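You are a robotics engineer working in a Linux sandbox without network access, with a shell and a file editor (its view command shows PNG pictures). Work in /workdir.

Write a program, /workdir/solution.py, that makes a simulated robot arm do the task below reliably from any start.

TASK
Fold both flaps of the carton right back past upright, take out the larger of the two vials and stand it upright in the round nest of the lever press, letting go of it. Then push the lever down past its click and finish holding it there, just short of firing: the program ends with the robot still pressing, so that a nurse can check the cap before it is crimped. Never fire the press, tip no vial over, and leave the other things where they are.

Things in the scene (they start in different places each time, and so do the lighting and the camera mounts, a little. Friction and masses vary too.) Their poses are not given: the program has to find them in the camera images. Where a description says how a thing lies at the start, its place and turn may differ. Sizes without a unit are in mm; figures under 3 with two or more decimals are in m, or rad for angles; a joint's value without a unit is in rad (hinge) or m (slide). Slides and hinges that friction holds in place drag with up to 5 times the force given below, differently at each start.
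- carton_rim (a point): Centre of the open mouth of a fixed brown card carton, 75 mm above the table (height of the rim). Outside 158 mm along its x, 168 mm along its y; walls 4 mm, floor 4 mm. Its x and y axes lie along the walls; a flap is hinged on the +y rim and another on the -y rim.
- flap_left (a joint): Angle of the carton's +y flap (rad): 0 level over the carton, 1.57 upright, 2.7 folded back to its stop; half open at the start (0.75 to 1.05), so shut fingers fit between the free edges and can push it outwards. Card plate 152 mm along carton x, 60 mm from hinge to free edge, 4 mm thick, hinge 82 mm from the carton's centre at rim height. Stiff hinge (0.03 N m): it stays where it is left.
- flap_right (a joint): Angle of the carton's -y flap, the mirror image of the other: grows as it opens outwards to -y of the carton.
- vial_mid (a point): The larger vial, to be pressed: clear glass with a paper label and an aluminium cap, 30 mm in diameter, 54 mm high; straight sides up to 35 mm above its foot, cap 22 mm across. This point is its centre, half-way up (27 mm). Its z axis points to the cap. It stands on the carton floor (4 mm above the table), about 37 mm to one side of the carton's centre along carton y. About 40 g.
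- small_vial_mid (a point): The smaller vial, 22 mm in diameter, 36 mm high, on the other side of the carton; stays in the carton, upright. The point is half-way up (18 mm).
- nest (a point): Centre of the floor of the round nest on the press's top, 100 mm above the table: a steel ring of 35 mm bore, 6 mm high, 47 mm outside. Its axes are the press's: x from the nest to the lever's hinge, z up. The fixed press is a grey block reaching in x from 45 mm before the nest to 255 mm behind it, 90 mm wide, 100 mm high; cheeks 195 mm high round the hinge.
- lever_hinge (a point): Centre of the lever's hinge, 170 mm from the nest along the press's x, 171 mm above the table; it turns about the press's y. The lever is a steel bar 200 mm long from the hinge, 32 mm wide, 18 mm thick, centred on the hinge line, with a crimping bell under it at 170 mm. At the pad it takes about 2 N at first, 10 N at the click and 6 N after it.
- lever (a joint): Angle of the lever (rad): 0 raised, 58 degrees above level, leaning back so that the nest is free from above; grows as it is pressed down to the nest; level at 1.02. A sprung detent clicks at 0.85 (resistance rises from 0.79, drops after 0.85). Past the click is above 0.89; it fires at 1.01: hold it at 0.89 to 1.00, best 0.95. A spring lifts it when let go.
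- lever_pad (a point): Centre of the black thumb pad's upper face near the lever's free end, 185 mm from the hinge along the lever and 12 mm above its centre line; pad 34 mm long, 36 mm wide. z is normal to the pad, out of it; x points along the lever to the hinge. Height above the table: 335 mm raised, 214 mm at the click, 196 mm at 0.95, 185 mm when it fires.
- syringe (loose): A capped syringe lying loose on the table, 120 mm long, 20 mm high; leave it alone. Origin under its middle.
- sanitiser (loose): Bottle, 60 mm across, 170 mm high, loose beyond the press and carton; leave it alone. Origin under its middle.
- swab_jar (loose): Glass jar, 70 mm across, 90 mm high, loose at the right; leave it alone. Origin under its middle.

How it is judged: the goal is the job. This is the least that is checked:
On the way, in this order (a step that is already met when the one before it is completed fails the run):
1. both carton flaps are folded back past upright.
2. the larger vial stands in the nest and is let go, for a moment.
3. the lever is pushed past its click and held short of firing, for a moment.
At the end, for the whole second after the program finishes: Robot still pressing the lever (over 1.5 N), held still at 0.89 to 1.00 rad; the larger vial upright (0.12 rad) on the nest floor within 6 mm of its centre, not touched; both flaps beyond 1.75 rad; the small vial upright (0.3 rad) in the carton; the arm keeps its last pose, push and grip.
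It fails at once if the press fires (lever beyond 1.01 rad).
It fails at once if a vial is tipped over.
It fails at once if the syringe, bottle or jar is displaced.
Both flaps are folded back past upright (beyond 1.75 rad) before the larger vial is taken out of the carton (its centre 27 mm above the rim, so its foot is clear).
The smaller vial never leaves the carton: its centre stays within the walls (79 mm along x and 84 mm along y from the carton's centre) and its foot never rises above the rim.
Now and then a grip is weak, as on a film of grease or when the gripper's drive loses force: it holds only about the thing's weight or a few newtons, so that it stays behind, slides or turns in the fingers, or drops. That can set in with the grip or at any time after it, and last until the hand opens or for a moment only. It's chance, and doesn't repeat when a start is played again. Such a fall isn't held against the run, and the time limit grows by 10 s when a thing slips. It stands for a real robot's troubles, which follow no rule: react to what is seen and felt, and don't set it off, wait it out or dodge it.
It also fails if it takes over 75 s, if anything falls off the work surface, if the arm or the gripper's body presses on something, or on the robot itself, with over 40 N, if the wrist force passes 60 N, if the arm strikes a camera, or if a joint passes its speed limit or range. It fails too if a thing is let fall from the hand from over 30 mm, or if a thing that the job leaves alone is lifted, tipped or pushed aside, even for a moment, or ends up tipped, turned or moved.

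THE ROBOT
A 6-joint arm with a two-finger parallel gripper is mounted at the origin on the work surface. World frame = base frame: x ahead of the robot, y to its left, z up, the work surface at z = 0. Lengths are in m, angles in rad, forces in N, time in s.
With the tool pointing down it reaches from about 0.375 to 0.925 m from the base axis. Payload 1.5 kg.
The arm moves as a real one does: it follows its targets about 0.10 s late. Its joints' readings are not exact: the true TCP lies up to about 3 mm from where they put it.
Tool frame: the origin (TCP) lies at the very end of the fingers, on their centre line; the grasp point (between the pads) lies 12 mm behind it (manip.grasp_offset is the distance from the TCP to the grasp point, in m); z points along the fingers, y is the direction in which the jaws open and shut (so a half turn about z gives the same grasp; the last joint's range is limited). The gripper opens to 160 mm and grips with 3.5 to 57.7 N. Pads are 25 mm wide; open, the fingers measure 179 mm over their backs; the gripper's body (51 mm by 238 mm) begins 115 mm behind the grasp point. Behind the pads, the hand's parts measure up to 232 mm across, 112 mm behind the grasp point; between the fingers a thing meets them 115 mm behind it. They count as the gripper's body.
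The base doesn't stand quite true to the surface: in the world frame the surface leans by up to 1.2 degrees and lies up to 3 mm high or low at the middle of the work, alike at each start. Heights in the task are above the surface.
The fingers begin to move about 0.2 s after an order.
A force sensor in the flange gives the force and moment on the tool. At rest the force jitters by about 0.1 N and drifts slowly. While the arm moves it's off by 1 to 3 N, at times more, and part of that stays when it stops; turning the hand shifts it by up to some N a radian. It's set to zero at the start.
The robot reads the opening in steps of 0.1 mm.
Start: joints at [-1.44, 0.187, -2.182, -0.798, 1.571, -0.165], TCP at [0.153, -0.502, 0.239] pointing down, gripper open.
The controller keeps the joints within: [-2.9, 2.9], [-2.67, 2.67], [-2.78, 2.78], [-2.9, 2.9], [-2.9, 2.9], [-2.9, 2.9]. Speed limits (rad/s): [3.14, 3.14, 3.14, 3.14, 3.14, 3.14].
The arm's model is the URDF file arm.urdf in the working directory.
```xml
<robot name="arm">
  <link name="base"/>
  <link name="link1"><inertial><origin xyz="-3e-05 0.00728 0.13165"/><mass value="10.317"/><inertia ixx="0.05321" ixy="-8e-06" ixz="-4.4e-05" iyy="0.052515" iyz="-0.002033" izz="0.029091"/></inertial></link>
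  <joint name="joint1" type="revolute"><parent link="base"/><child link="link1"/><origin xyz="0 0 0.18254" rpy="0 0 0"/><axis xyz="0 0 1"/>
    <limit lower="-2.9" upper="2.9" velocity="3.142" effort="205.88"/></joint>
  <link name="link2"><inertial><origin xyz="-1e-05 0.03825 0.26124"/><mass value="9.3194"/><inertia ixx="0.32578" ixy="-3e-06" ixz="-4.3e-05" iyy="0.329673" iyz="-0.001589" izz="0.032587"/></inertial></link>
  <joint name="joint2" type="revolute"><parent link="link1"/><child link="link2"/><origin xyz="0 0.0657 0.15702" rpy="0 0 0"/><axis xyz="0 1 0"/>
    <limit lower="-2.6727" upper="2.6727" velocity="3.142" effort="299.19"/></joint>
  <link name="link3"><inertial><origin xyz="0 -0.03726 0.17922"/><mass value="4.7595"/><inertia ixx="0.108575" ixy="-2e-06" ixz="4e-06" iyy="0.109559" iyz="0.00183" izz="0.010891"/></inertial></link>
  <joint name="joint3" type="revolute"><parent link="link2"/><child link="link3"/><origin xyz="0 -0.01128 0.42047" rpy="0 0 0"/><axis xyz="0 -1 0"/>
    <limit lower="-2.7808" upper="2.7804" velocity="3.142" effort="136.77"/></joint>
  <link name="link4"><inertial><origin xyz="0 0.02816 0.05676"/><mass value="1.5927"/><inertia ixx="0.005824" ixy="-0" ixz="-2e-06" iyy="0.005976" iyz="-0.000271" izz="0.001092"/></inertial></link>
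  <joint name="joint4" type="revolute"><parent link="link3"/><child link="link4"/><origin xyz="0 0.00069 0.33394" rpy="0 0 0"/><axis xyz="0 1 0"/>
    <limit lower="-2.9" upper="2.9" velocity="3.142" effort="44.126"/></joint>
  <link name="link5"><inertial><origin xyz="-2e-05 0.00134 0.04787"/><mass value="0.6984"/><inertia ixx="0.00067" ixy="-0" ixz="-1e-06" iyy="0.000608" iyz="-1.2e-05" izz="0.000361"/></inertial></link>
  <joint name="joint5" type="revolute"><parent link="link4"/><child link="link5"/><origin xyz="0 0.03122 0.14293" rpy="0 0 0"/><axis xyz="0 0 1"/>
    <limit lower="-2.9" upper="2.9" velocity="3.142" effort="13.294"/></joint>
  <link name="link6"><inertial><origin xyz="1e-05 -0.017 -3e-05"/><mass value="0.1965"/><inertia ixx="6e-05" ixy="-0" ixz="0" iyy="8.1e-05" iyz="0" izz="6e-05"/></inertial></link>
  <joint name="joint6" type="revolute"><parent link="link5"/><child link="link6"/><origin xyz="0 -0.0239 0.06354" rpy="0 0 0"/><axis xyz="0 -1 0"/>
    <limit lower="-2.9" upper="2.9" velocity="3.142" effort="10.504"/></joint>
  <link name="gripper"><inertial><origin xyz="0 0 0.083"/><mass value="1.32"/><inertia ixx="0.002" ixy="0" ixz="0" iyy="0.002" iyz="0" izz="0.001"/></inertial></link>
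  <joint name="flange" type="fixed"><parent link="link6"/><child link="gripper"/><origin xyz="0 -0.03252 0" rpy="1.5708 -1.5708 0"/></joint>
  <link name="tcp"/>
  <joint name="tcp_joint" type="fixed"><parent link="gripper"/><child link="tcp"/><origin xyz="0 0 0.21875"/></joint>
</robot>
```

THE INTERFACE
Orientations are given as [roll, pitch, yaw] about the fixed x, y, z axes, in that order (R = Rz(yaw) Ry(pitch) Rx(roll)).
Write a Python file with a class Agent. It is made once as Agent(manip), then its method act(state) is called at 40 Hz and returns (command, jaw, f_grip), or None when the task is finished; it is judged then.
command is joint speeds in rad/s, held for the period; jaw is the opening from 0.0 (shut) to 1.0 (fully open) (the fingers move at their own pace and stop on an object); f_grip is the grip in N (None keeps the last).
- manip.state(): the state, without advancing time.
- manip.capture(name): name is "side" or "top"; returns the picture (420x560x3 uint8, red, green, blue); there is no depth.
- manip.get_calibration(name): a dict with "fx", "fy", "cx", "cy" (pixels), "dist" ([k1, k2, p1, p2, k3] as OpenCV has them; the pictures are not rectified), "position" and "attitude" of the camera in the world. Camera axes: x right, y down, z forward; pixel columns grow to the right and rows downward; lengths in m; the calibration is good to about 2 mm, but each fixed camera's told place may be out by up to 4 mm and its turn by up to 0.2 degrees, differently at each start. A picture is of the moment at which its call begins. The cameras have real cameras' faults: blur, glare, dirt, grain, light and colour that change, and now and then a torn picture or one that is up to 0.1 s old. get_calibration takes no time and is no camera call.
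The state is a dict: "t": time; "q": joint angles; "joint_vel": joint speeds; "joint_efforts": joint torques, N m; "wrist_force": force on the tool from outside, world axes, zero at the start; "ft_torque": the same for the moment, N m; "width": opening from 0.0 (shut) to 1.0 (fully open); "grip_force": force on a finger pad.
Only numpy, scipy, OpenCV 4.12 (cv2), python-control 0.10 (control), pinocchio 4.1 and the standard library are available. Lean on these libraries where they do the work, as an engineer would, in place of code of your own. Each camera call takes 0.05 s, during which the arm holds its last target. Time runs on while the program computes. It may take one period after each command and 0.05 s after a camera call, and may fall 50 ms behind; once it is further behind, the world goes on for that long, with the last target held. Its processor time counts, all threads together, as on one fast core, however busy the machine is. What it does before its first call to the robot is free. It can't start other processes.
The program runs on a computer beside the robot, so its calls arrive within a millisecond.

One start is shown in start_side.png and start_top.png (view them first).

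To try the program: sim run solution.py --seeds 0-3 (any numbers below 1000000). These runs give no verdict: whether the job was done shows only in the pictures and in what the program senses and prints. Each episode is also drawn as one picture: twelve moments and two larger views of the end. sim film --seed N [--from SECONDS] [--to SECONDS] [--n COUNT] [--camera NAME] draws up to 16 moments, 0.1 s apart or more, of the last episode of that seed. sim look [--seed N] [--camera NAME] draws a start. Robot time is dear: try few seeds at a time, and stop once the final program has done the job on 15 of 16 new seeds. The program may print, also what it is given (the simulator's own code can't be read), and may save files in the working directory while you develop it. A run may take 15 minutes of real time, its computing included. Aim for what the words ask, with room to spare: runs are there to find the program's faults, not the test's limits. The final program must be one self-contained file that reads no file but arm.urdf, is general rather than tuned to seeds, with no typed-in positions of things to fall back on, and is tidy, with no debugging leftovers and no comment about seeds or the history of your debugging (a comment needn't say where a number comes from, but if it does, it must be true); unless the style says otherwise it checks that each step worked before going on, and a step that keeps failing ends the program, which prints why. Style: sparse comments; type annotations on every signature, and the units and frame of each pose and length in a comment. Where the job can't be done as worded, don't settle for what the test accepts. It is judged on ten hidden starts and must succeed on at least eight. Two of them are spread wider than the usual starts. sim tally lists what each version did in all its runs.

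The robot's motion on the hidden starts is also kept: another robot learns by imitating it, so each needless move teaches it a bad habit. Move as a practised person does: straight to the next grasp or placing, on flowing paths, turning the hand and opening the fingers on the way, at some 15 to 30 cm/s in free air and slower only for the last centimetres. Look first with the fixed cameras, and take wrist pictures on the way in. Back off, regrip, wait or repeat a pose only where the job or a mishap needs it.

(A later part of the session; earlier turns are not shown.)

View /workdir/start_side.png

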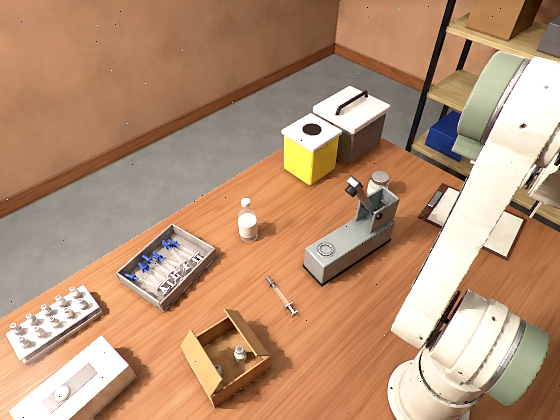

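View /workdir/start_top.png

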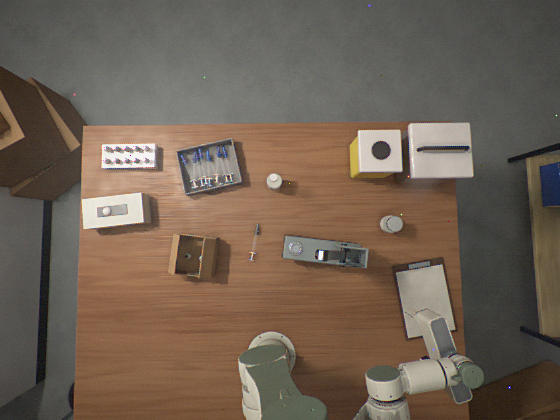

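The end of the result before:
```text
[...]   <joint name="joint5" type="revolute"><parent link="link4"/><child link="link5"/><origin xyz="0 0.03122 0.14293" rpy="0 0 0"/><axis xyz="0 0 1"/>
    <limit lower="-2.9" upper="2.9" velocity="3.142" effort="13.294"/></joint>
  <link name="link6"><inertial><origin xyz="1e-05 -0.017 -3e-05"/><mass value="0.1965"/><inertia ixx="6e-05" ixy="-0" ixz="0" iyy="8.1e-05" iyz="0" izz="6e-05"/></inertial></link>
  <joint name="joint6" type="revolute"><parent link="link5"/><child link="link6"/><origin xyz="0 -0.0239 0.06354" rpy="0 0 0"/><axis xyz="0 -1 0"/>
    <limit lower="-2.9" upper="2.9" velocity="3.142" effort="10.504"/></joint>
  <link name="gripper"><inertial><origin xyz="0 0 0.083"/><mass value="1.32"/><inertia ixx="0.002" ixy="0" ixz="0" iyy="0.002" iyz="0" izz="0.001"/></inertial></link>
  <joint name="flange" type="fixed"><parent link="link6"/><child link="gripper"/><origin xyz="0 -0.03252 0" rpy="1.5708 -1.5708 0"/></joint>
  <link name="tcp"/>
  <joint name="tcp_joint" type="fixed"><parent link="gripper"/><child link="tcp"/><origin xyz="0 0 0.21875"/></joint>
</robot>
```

```bash
cd /workdir; mkdir -p data; cat > grab.py <<'E'
import numpy as np, pickle, time, os
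class Agent:
    def __init__(s, m):
        s.m=m
    def act(s, st):
        m=s.m
        d={'cal':{n:m.get_calibration(n) for n in('side','top')},'side':[],'top':[]}
        for i in range(5):
            for n in('side','top'): d[n].append(m.capture(n))
        k=len(os.listdir('data'))
        nm='data/g_%.5f.pkl'%d['cal']['top']['position'][0]
        pickle.dump(d,open(nm,'wb'))
        print(nm,d['cal'],st,[a for a in dir(m) if a[0]!='_'], m.grasp_offset)
        return None
E
time sim run grab.py --seeds 0-3; ls data pics; sim look --seed 5
```

```text
seed 0: ran (1.8 s)
  peaks (forces smoothed over 0.04 s; joint_speed as a share of its limit): {'wrist_N': 0.02, 'joint_speed': 0.0}
  printed:
    data/g_0.50314.pkl {'side': {'fx': 400.6741666666667, 'fy': 400.6741666666667, 'cx': 279.5, 'cy': 209.5, 'dist': array([0., 0., 0., 0., 0.]), 'position': array([0.02847477, 0.50298864, 1.020965  ]), 'attitude': array([-2.36506237, -0.00963759, -2.35038529])}, 'top': {'fx': 320.55625000000003, 'fy': 320.6525, 'cx': 281.67, 'cy': 203.83875, 'dist': array([-0.0326 ,  0.03686, -0.00016, -0.00024, -0.01284]), 'position': array([ 0.50314027, -0.07435835,  1.33751417]), 'attitude': array([-3.06043225,  0.00364444, -1.57672696])}} {'t': 0.0, 'q': array([-1.44022485,  0.19246945, -2.18152285, -0.79192655,  1.57079404,
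           -0.16527512]), 'joint_vel': array([ 3.30381191e-04, -7.38130130e-05, -4.60226205e-04, -7.57393225e-04,
           -8.81738886e-04,  9.70889103e-06]), 'joint_efforts': array([-1.16381845e-01, -3.18283225e+01,  2.16051071e+01, -4.98965974e+00,
           -5.83544584e-03,  7.24262063e-03]), 'wrist_force': array([0., 0., 0.]), 'ft_torque': array([-7.76215774e-05, -1.09216039e-03,  6.60659179e-04]), 'grip_force': 0.0, 'width': 0.9996249062265566} ['Unreachable', 'capture', 'get_calibration', 'grasp_offset', 'state'] 0.0115
seed 1: ran (1.8 s)
  peaks (forces smoothed over 0.04 s; joint_speed as a share of its limit): {'wrist_N': 0.02, 'joint_speed': 0.0}
  printed:
    data/g_0.48818.pkl {'side': {'fx': 400.6741666666667, 'fy': 400.6741666666667, 'cx': 279.5, 'cy': 209.5, 'dist': array([0., 0., 0., 0., 0.]), 'position': array([0.02802857, 0.51744159, 1.03522988]), 'attitude': array([-2.37385485,  0.01793825, -2.38222631])}, 'top': {'fx': 320.55625000000003, 'fy': 320.6525, 'cx': 281.67, 'cy': 203.83875, 'dist': array([-0.0326 ,  0.03686, -0.00016, -0.00024, -0.01284]), 'position': array([ 0.48817628, -0.06467462,  1.3602643 ]), 'attitude': array([-3.05099565,  0.00714086, -1.59099751])}} {'t': 0.0, 'q': array([-1.44018969,  0.19250167, -2.18157188, -0.79196154,  1.57080397,
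           -0.16518214]), 'joint_vel': array([-0.00027748,  0.00035469, -0.00033058, -0.00042814,  0.00080974,
            0.00077669]), 'joint_efforts': array([-1.12449638e-01, -3.18521006e+01,  2.16140818e+01, -4.98696685e+00,
            1.42022057e-02,  1.68754523e-02]), 'wrist_force': array([0., 0., 0.]), 'ft_torque': array([0.01265876, 0.00843869, 0.00476996]), 'grip_force': 0.0, 'width': 0.9996249062265566} ['Unreachable', 'capture', 'get_calibration', 'grasp_offset', 'state'] 0.0115
seed 2: ran (1.8 s)
  peaks (forces smoothed over 0.04 s; joint_speed as a share of its limit): {'wrist_N': 0.02, 'joint_speed': 0.0}
  printed:
    data/g_0.49786.pkl {'side': {'fx': 400.6741666666667, 'fy': 400.6741666666667, 'cx': 279.5, 'cy': 209.5, 'dist': array([0., 0., 0., 0., 0.]), 'position': array([0.02381333, 0.52001444, 1.05666115]), 'attitude': array([-2.36858660e+00, -1.06081819e-03, -2.36218271e+00])}, 'top': {'fx': 320.55625000000003, 'fy': 320.6525, 'cx': 281.67, 'cy': 203.83875, 'dist': array([-0.0326 ,  0.03686, -0.00016, -0.00024, -0.01284]), 'position': array([ 0.49786178, -0.04678121,  1.36341557]), 'attitude': array([-3.05649816, -0.02055422, -1.55581964])}} {'t': 0.0, 'q': array([-1.44014238,  0.19250287, -2.18154927, -0.79192983,  1.57076572,
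           -0.16515394]), 'joint_vel': array([-3.87094024e-04, -1.94126945e-04,  9.79020159e-04, -7.44050608e-05,
            3.83820357e-04, -6.36634715e-04]), 'joint_efforts': array([-1.16316704e-01, -3.18680844e+01,  2.16043985e+01, -4.99002123e+00,
           -4.19008583e-03, -1.30724087e-02]), 'wrist_force': array([0., 0., 0.]), 'ft_torque': array([-0.00019433,  0.00183904,  0.00138681]), 'grip_force': 0.0, 'width': 0.9996249062265566} ['Unreachable', 'capture', 'get_calibration', 'grasp_offset', 'state'] 0.0115
seed 3: ran (1.8 s)
  peaks (forces smoothed over 0.04 s; joint_speed as a share of its limit): {'wrist_N': 0.02, 'joint_speed': 0.0}
  printed:
    data/g_0.51113.pkl {'side': {'fx': 400.6741666666667, 'fy': 400.6741666666667, 'cx': 279.5, 'cy': 209.5, 'dist': array([0., 0., 0., 0., 0.]), 'position': array([0.0080654 , 0.52492665, 1.02090811]), 'attitude': array([-2.33987426, -0.00727736, -2.37103597])}, 'top': {'fx': 320.55625000000003, 'fy': 320.6525, 'cx': 281.67, 'cy': 203.83875, 'dist': array([-0.0326 ,  0.03686, -0.00016, -0.00024, -0.01284]), 'position': array([ 0.51112803, -0.06371142,  1.36460799]), 'attitude': array([-3.08531306,  0.0158267 , -1.54750558])}} {'t': 0.0, 'q': array([-1.44017647,  0.19249654, -2.18158438, -0.79193383,  1.57085128,
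           -0.16520066]), 'joint_vel': array([-0.00053185,  0.00063892,  0.00051624,  0.00010057, -0.00032245,
           -0.00043021]), 'joint_efforts': array([-1.31493423e-01, -3.18949389e+01,  2.16003134e+01, -4.96967779e+00,
            4.36668326e-03, -2.61096938e-03]), 'wrist_force': array([0., 0., 0.]), 'ft_torque': array([-0.00996554,  0.00156088,  0.00759698]), 'grip_force': 0.0, 'width': 0.9996249062265566} ['Unreachable', 'capture', 'get_calibration', 'grasp_offset', 'state'] 0.0115
4 run
data:
g_0.48818.pkl
g_0.49786.pkl
g_0.50314.pkl
g_0.51113.pkl

pics:
picture: /workdir/pics/look_1.png

real	0m4.957s
user	0m0.018s
sys	0m0.004s
```

```bash
cd /workdir; cat > v1.py <<'E'
import pickle,glob,cv2,numpy as np
fs=sorted(glob.glob('data/g_*'))
ds=[pickle.load(open(f,'rb')) for f in fs]
im=np.vstack([np.hstack([d['side'][0],d['top'][0]]) for d in ds])
cv2.imwrite('pics/a.png',im[...,::-1])
E
python3 v1.py
```

View /workdir/pics/a.png

View /workdir/pics/look_1.png

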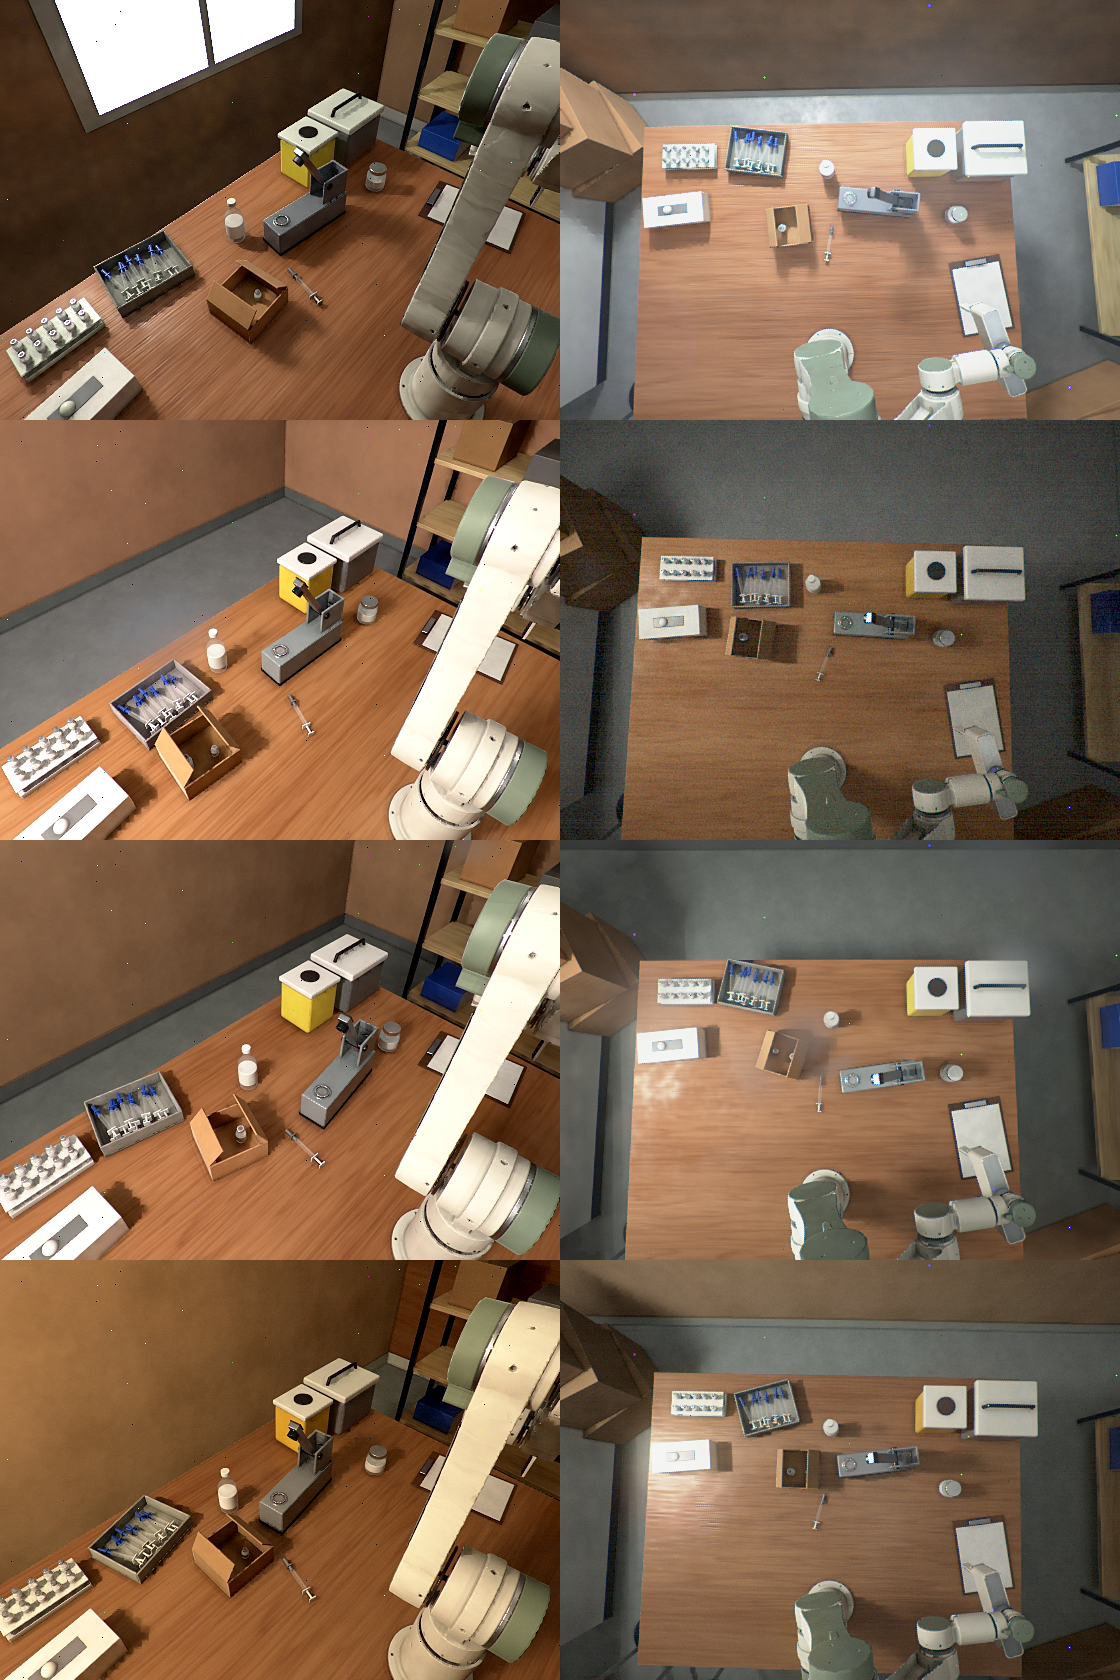

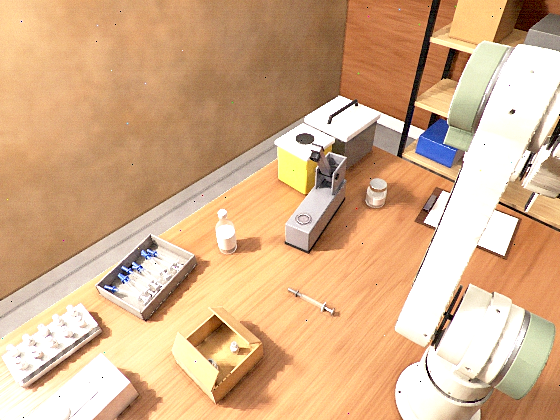

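```bash
cd /workdir; cat > v2.py <<'E'
import pickle,glob,cv2,numpy as np
fs=sorted(glob.glob('data/g_*'))
ds=[pickle.load(open(f,'rb')) for f in fs]
C=[((247,300),(229,226),(305,200),(318,202)),((198,333),(190,218),(303,210),(317,205)),((230,297),(222,214),(338,230),(322,236)),((232,294),(237,208),(297,218),(317,202))]
def crop(ims,c,r,s):
    im=np.mean(ims,0).astype(np.uint8)
    return cv2.resize(im[c[1]-r:c[1]+r,c[0]-r:c[0]+r],(s,s),interpolation=cv2.INTER_CUBIC)
im=np.vstack([np.hstack([crop(d['side'],c[0],50,450),crop(d['top'],c[1],36,450),crop(d['side'],c[2],62,450),crop(d['top'],c[3],50,450)]) for d,c in zip(ds,C)])
cv2.imwrite('pics/a.png',im[...,::-1])
E
python3 v2.py
```

View /workdir/pics/a.png

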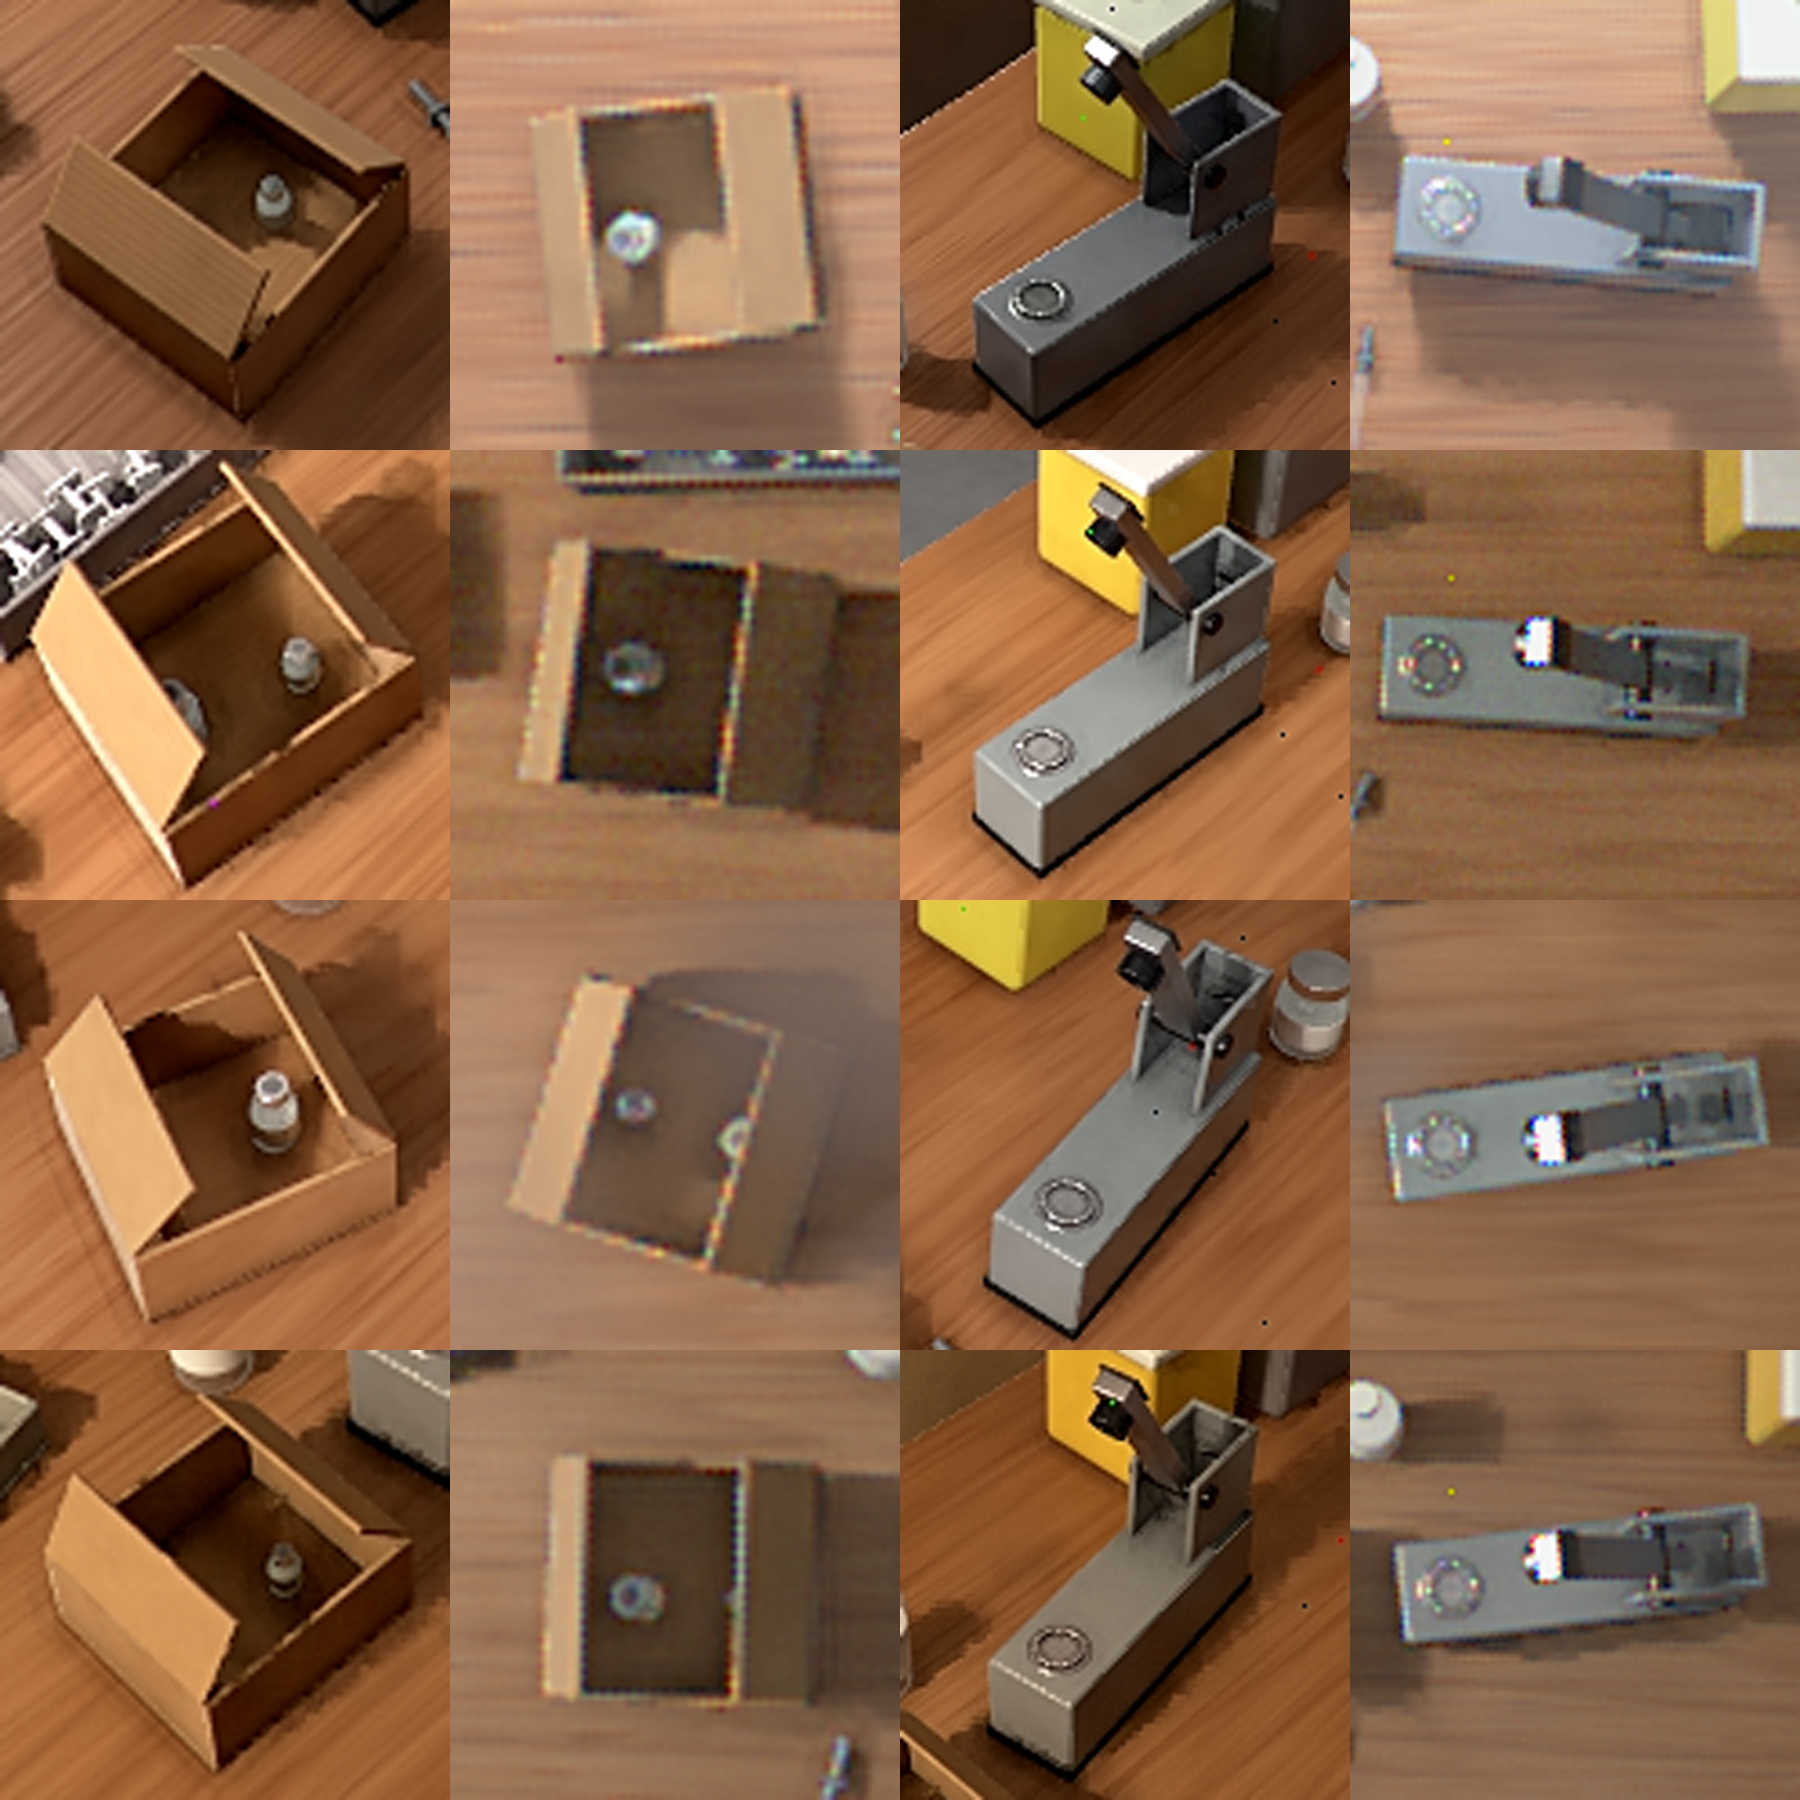

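```bash
cd /workdir; sed -i 's/print(nm.*/print(nm)/; s/range(5)/range(3)/' grab.py; sim run grab.py --seeds 4-19 | grep -E "data|seed" | paste - -
cat > vis.py <<'E'
from __future__ import annotations
import cv2
import numpy as np
from scipy.spatial.transform import Rotation
cv2.setNumThreads(1)
Array = np.ndarray
UP = np.array([0.0, 0.0, 1.0])
SURFACE = np.array([0.0, 0.0, 0.0])

def surface_z(x, y):
    return SURFACE[0] + SURFACE[1] * x + SURFACE[2] * y

def rot(axis, angle):
    return Rotation.from_euler(axis, angle).as_matrix()

LEAN = Rotation.from_rotvec([SURFACE[2], -SURFACE[1], 0.0]).as_matrix()

class Frame:
    def __init__(self, x, y, yaw, dz=0.0):
        self.origin = np.array([x, y, surface_z(x, y) + dz])
        self.yaw = yaw
        c, s = np.cos(yaw), np.sin(yaw)
        self.axes = LEAN @ np.array([[c, -s, 0], [s, c, 0], [0, 0, 1]])
    def world(self, p):
        return np.asarray(p) @ self.axes.T + self.origin
    def local(self, p):
        return (np.asarray(p) - self.origin) @ self.axes

class Camera:
    def __init__(self, cal):
        self.focal = np.array([cal["fx"], cal["fy"]])
        self.centre = np.array([cal["cx"], cal["cy"]])
        self.dist = np.asarray(cal["dist"], float)
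        self.eye = np.asarray(cal["position"], float)
        self.axes = rot("xyz", cal["attitude"])
    def project(self, points):
        p = (points - self.eye) @ self.axes
        x, y = p[..., 0] / p[..., 2], p[..., 1] / p[..., 2]
        k1, k2, p1, p2, k3 = self.dist
        r2 = x * x + y * y
        g = 1 + r2 * (k1 + r2 * (k2 + r2 * k3))
        u = x * g + 2 * p1 * x * y + p2 * (r2 + 2 * x * x)
        v = y * g + 2 * p2 * x * y + p1 * (r2 + 2 * y * y)
        return np.stack([u, v], -1) * self.focal + self.centre

def sample(image, pixels):
    uv = pixels.astype(np.float32).reshape(-1, pixels.shape[-2], 2)
    out = cv2.remap(image, uv, None, cv2.INTER_LINEAR)
    return out.reshape(pixels.shape[:-1] + image.shape[2:])

def edge_field(image, blur, power):
    log = np.log(image + 15.0)
    gx = cv2.Scharr(log, cv2.CV_32F, 1, 0, scale=1 / 32)
    gy = cv2.Scharr(log, cv2.CV_32F, 0, 1, scale=1 / 32)
    ones = np.ones((1, 3), np.float32)
    xx, yy, xy = (cv2.GaussianBlur(cv2.transform(a, ones), (0, 0), blur) for a in (gx * gx, gy * gy, gx * gy))
    return np.dstack([xx - yy, 2 * xy]) / ((xx + yy + 0.1 ** 2) ** power)[..., None]

def flap_edge(side, angle):
    return side * (0.082 - 0.060 * np.cos(angle)), 0.075 + 0.060 * np.sin(angle)

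def rectangle(x0, x1, y, z):
    c = [(x0, -y, z), (x1, -y, z), (x1, y, z), (x0, y, z)]
    return [(c[i], c[i - 1]) for i in range(4)]

def flap_outline(side, angle):
    y, z = flap_edge(side, angle)
    return [((-0.076, y, z), (0.076, y, z))] + [((x, y, z), (x, side * 0.082, 0.075)) for x in (-0.076, 0.076)]

def carton_edges(left=0.9, right=0.9):
    edges = rectangle(-0.077, 0.077, 0.082, 0.075) + rectangle(-0.079, 0.079, 0.084, 0.0)
    edges += [((x, y, 0), (x, y, 0.075)) for x in (-0.079, 0.079) for y in (-0.084, 0.084)]
    return np.array(edges + flap_outline(1, left) + flap_outline(-1, right))

def carton_boxes(left=0.9, right=0.9):
    boxes = []
    for side, angle in ((1, left), (-1, right)):
        y, z = flap_edge(side, angle)
        boxes += [((side * 0.077, 0, 0.0375), (0.002, 0.084, 0.0375), np.eye(3)),
                  ((0, side * 0.082, 0.0375), (0.079, 0.002, 0.0375), np.eye(3)),
                  ((0, (y + side * 0.082) / 2, (z + 0.075) / 2), (0.076, 0.030, 0.002), rot("x", -side * angle))]
    return boxes

def press_edges():
    edges = rectangle(-0.045, 0.255, 0.045, 0.100) + rectangle(-0.046, 0.256, 0.046, 0.003)
    edges += [((x, y, 0), (x, y, 0.1)) for x in (-0.045, 0.255) for y in (-0.045, 0.045)]
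    ring = [(0.0215 * np.cos(a), 0.0215 * np.sin(a), 0.104) for a in np.arange(8) * np.pi / 4]
    return np.array(edges + 2 * [(ring[i], ring[i - 1]) for i in range(8)])

def press_boxes():
    return [((0.105, 0, 0.05), (0.15, 0.045, 0.05), np.eye(3)), ((0.2, 0, 0.147), (0.055, 0.035, 0.048), np.eye(3))]

def visible(points, eye, boxes, skin=0.008):
    rays = eye - points
    rays /= np.linalg.norm(rays, axis=-1, keepdims=True)
    seen = np.ones(points.shape[:-1], bool)
    for centre, half, axes in boxes:
        p, d = (points - centre) @ axes, rays @ axes + 1e-12
        a, b = (-p - half) / d, (half - p) / d
        seen &= np.maximum(np.minimum(a, b).max(-1), skin) > np.maximum(a, b).min(-1)
    return seen

def edge_points(edges, spacing):
    along = edges[:, 1] - edges[:, 0]
    length = np.linalg.norm(along, axis=1)
    counts = np.maximum(1, np.round(length / spacing + 1e-3)).astype(int)
    owner = np.repeat(np.arange(len(edges)), counts)
    share = np.concatenate([(np.arange(n) + 0.5) / n for n in counts])
    return edges[owner, 0] + share[:, None] * along[owner], (along / length[:, None])[owner]

def edge_match(camera, field, points, tangents):
    uv = camera.project(points)
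    d = camera.project(points + 1e-3 * tangents) - uv
    f = sample(field, uv)
    du, dv = d[..., 0], d[..., 1]
    return (f[..., 0] * (dv * dv - du * du) - f[..., 1] * 2 * du * dv) / (du * du + dv * dv + 0.003)

def search(cameras, images, edges, yaws, count):
    step, pad = 0.005, 54
    xs, ys = np.arange(0.25 - pad * step, 0.9 + pad * step, step), np.arange(-0.6 - pad * step, 0.65 + pad * step, step)
    gx, gy = np.meshgrid(xs, ys)
    points, tangents = edge_points(edges[edges[:, 0, 2] == edges[:, 1, 2]], 0.02)
    fields = {}
    for h in np.unique(points[:, 2]):
        grid = np.dstack([gx, gy, surface_z(gx, gy) + h])
        f = sum(edge_field(sample(images[n], cameras[n].project(grid)), 0.8, 1.0) for n in cameras)
        fields[h] = cv2.split(cv2.GaussianBlur(f, (0, 0), 0.8))
    rows, cols = len(ys) - 2 * pad, len(xs) - 2 * pad
    votes = np.zeros((len(yaws), rows, cols), np.float32)
    for vote, yaw in zip(votes, yaws):
        cells = np.round(points @ rot("z", yaw).T / step).astype(int) + pad
        angles = 2 * (np.arctan2(tangents[:, 1], tangents[:, 0]) + yaw)
        for (i, j, _), h, a in zip(cells, points[:, 2], angles):
            for f, w in zip(fields[h], (-np.cos(a), -np.sin(a))):
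                cv2.scaleAdd(f[j:j + rows, i:i + cols], w, vote, vote)
    found = []
    for _ in range(count):
        k, j, i = np.unravel_index(votes.argmax(), votes.shape)
        found.append(np.array([xs[i + pad], ys[j + pad], yaws[k]]))
        votes[np.arange(k - 2, k + 3) % len(yaws), max(j - 2, 0):j + 3, max(i - 2, 0):i + 3] = -np.inf
    return found

def refine(cameras, fields, edges_of, boxes_of, start, steps, rounds):
    best = np.array(start, float)
    frame = Frame(*best[:4])
    points, _ = edge_points(edges_of(*best[4:]), 0.01)
    seen = {n: visible(points, frame.local(cameras[n].eye), boxes_of(*best[4:])) for n in fields}
    cache = {}
    def placed(p):
        key = tuple(p[4:])
        if key not in cache: cache[key] = edge_points(edges_of(*key), 0.01)
        pts, tan = cache[key]
        f = Frame(*p[:4])
        return f.world(pts), tan @ f.axes.T
    moves = np.diag(steps)[np.asarray(steps) > 0]
    for _ in range(rounds):
        trials = best + np.vstack([np.zeros_like(best), moves, -moves])
        pts, tan = np.swapaxes([placed(p) for p in trials], 0, 1)
        score = np.hstack([edge_match(cameras[n], fields[n], pts[:, seen[n]], tan[:, seen[n]]) for n in fields]).mean(1)
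        plus, minus = score[1:].reshape(2, -1)
        bend = np.maximum(2 * score[0] - plus - minus, np.abs(plus - minus) / 2 + 1e-9)
        best = best + 0.8 * ((plus - minus) / 2 / bend) @ moves
    return best, score[0]
E
cat > t1.py <<'E'
from vis import *
import pickle,glob,time
fs=sorted(glob.glob('data/g_*')); tiles=[]; res={}
np.set_printoptions(precision=4,suppress=True,linewidth=200)
for f in fs:
    d=pickle.load(open(f,'rb')); cams={n:Camera(c) for n,c in d['cal'].items()}
    ims={n:np.median(d[n][:3],0).astype(np.float32) for n in cams}
    co={n:cv2.GaussianBlur(edge_field(ims[n],0.8,1.0),(0,0),0.8) for n in cams}; fi={n:edge_field(ims[n],0.7,0.75) for n in cams}
    for nm,E,B,yaws,ex in(('c',carton_edges,carton_boxes,np.arange(-15,15)*np.pi/30,[.9,.9]),('p',press_edges,press_boxes,np.arange(-40,40)*np.pi/40,[])):
        t=time.process_time()
        c=search(cams,ims,E(),yaws,6); t1=time.process_time()-t
        r=[refine(cams,co,E,B,[*p,0,*ex],[.003,.003,.03,0]+[.08]*len(ex),5) for p in c]
        k=np.argmax([x[1] for x in r])
        p,s=refine(cams,fi,E,B,r[k][0],[.0015,.0015,.012,.0015]+[.04]*len(ex),12)
        print(f[7:14],nm,p,'%.2f'%s,k,np.round([x[1] for x in r],2),'%.2f %.2f'%(t1,time.process_time()-t))
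        res[f,nm]=p
        F=Frame(*p[:4]); pts,_=edge_points(E(*p[4:]),0.008)
        for n in cams:
            uv=cams[n].project(F.world(pts[visible(pts,F.local(cams[n].eye),B(*p[4:]))])); c0=uv.mean(0).astype(int)-55
            M=np.array([[2,0,-2*c0[0]],[0,2,-2*c0[1]]],float)
            T=cv2.warpAffine(ims[n].astype(np.uint8),M,(220,220))
            for u in np.round((uv-c0)*2).astype(int): cv2.circle(T,tuple(map(int,u)),0,(0,255,0))
            tiles.append(T)
pickle.dump(res,open('res.pkl','wb'))
cv2.imwrite('pics/a.png',np.vstack([np.hstack(tiles[i:i+8]) for i in range(0,len(tiles)-7,8)])[...,::-1])
P=np.array([v[:4] for v in res.values()]); A=np.c_[np.ones(len(P)),P[:,:2]]; w=np.linalg.lstsq(A,P[:,3])[0]; print(w,np.std(P[:,3]-A@w))
E
python3 t1.py
```

View /workdir/pics/a.png

```text
seed 4: ran (1.6 s)	    data/g_0.48883.pkl
seed 5: ran (1.6 s)	    data/g_0.49707.pkl
seed 6: ran (1.6 s)	    data/g_0.52512.pkl
seed 7: ran (1.6 s)	    data/g_0.48543.pkl
seed 8: ran (1.6 s)	    data/g_0.51912.pkl
seed 9: ran (1.6 s)	    data/g_0.49625.pkl
seed 10: ran (1.6 s)	    data/g_0.52382.pkl
seed 11: ran (1.6 s)	    data/g_0.49522.pkl
seed 12: ran (1.6 s)	    data/g_0.50776.pkl
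seed 13: ran (1.6 s)	    data/g_0.52147.pkl
seed 14: ran (1.6 s)	    data/g_0.51858.pkl
seed 15: ran (1.6 s)	    data/g_0.49347.pkl
seed 16: ran (1.6 s)	    data/g_0.49952.pkl
seed 17: ran (1.6 s)	    data/g_0.52627.pkl
seed 18: ran (1.6 s)	    data/g_0.50725.pkl
seed 19: ran (1.6 s)	    data/g_0.51971.pkl
0.48543 c [ 0.4622  0.1981 -0.0546 -0.004   0.9167  1.1479] 0.42 0 [0.56 0.45 0.53 0.55 0.46 0.25] 0.06 0.11
0.48543 p [ 0.5256 -0.0427 -1.5747 -0.0021] 0.46 0 [0.63 0.49 0.63 0.49 0.46 0.56] 0.13 0.15
0.48818 c [0.5217 0.154  0.0953 0.0064 0.9036 0.8001] 0.45 0 [0.55 0.51 0.52 0.34 0.47 0.47] 0.06 0.10
0.48818 p [ 0.626  -0.0946 -1.689  -0.0021] 0.38 0 [0.54 0.41 0.4  0.41 0.53 0.48] 0.13 0.15
0.48883 c [ 0.5604  0.1584 -0.2556 -0.006   0.8929  1.1274] 0.43 0 [0.52 0.48 0.52 0.4  0.43 0.25] 0.06 0.10
0.48883 p [ 0.505  -0.1883 -1.2801 -0.0053] 0.37 0 [0.51 0.42 0.5  0.5  0.37 0.4 ] 0.12 0.14
0.49347 c [ 0.4727  0.139  -0.4218 -0.0016  1.0548  0.9434] 0.36 0 [0.52 0.52 0.25 0.39 0.3  0.36] 0.06 0.10
0.49347 p [ 0.5593 -0.1243 -1.8626 -0.0098] 0.41 0 [0.55 0.43 0.42 0.54 0.4  0.45] 0.12 0.14
0.49522 c [ 0.502   0.3224 -0.0172  0.0047  1.0079  1.0112] 0.30 0 [0.4  0.39 0.25 0.38 0.26 0.21] 0.06 0.11
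0.49522 p [ 0.5013 -0.2102 -1.7931  0.0033] 0.37 0 [0.53 0.4  0.53 0.32 0.35 0.38] 0.12 0.14
0.49625 c [ 0.4749  0.1482  0.0335 -0.0084  0.9889  0.9096] 0.37 0 [0.49 0.43 0.33 0.39 0.46 0.31] 0.05 0.10
0.49625 p [ 0.5393 -0.0683 -1.2752 -0.0131] 0.40 0 [0.51 0.41 0.37 0.4  0.51 0.38] 0.13 0.15
0.49707 c [0.4726 0.2938 0.0156 0.0017 1.0267 0.8856] 0.35 0 [0.51 0.47 0.43 0.25 0.4  0.26] 0.06 0.10
0.49707 p [ 0.5916 -0.1731 -1.3354 -0.0032] 0.39 0 [0.53 0.4  0.52 0.39 0.39 0.33] 0.13 0.15
0.49786 c [ 0.5477  0.3019 -0.108  -0.0017  0.9486  1.1072] 0.51 0 [0.58 0.56 0.27 0.29 0.47 0.43] 0.06 0.10
0.49786 p [ 0.6135 -0.0821 -1.6129 -0.0064] 0.44 4 [0.56 0.45 0.45 0.42 0.56 0.39] 0.12 0.14
0.49952 c [ 0.4364  0.2649  0.1242 -0.001   1.0445  0.9964] 0.35 0 [0.47 0.39 0.32 0.35 0.45 0.25] 0.06 0.10
0.49952 p [ 0.53   -0.2313 -1.2938  0.0044] 0.37 0 [0.5  0.4  0.38 0.49 0.37 0.38] 0.12 0.14
0.50314 c [ 0.5632  0.1666 -0.287  -0.0042  0.8203  1.0912] 0.37 0 [0.51 0.5  0.34 0.27 0.41 0.41] 0.06 0.10
0.50314 p [ 0.4617 -0.1141 -1.4192 -0.0139] 0.42 0 [0.54 0.45 0.52 0.53 0.35 0.43] 0.12 0.14
0.50725 c [ 0.4492  0.2992 -0.1718 -0.0007  0.7769  1.0297] 0.33 0 [0.47 0.41 0.41 0.31 0.34 0.23] 0.05 0.10
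0.50725 p [ 0.446  -0.1535 -1.3057 -0.0076] 0.36 2 [0.53 0.43 0.54 0.42 0.45 0.42] 0.12 0.14
0.50776 c [ 0.4308  0.2834 -0.0687 -0.0006  0.9065  0.921 ] 0.39 0 [0.55 0.45 0.53 0.5  0.42 0.26] 0.05 0.09
0.50776 p [ 0.5027 -0.2066 -1.6127 -0.0005] 0.41 1 [0.55 0.55 0.34 0.38 0.39 0.39] 0.12 0.14
0.51113 c [ 0.5604  0.1381 -0.0059 -0.0021  1.0479  0.92  ] 0.47 0 [0.59 0.49 0.53 0.54 0.53 0.24] 0.05 0.09
0.51113 p [ 0.5815 -0.0727 -1.4291 -0.0052] 0.44 0 [0.59 0.41 0.42 0.58 0.39 0.57] 0.11 0.13
0.51858 c [0.6291 0.0983 0.08   0.0037 0.9219 0.8572] 0.38 0 [0.52 0.52 0.31 0.33 0.23 0.49] 0.05 0.09
0.51858 p [ 0.4728 -0.117  -1.6274  0.0008] 0.39 0 [0.58 0.4  0.57 0.41 0.4  0.35] 0.11 0.13
0.51912 c [0.5758 0.3424 0.0937 0.001  0.9176 0.8842] 0.44 0 [0.59 0.58 0.41 0.49 0.55 0.28] 0.05 0.09
0.51912 p [ 0.4271 -0.1616 -1.3786 -0.0031] 0.38 0 [0.56 0.46 0.55 0.53 0.44 0.41] 0.11 0.13
0.51971 c [ 0.618   0.2397 -0.4081  0.0038  0.9491  0.973 ] 0.37 0 [0.51 0.46 0.46 0.42 0.3  0.34] 0.05 0.09
0.51971 p [ 0.6184 -0.112  -1.4352 -0.0032] 0.40 3 [0.54 0.4  0.39 0.56 0.38 0.5 ] 0.11 0.13
0.52147 c [ 0.4579  0.3596  0.1782 -0.0012  0.9091  0.9494] 0.32 0 [0.48 0.33 0.35 0.36 0.45 0.3 ] 0.05 0.09
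0.52147 p [ 0.556  -0.0809 -1.3761 -0.0099] 0.44 0 [0.55 0.41 0.4  0.54 0.37 0.51] 0.11 0.13
0.52382 c [ 0.6058  0.2877 -0.0037 -0.0095  1.0613  0.8546] 0.40 0 [0.51 0.45 0.4  0.27 0.49 0.26] 0.05 0.09
0.52382 p [ 0.4876 -0.1842 -1.3666 -0.0073] 0.35 0 [0.52 0.43 0.52 0.38 0.43 0.49] 0.11 0.13
0.52512 c [ 0.6336  0.1808 -0.2331  0.0021  0.9984  0.8186] 0.37 0 [0.51 0.48 0.44 0.21 0.36 0.34] 0.05 0.09
0.52512 p [ 0.6476 -0.0457 -1.3745 -0.0037] 0.38 0 [0.55 0.53 0.39 0.35 0.37 0.38] 0.11 0.13
0.52627 c [0.5044 0.2328 0.0138 0.0078 0.7959 0.9774] 0.41 0 [0.52 0.49 0.4  0.32 0.42 0.49] 0.05 0.09
0.52627 p [ 0.5827 -0.1231 -1.3701  0.0022] 0.40 0 [0.56 0.55 0.39 0.38 0.39 0.54] 0.11 0.13
[-0.0053  0.0047  0.0082] 0.0048251886841303784
```

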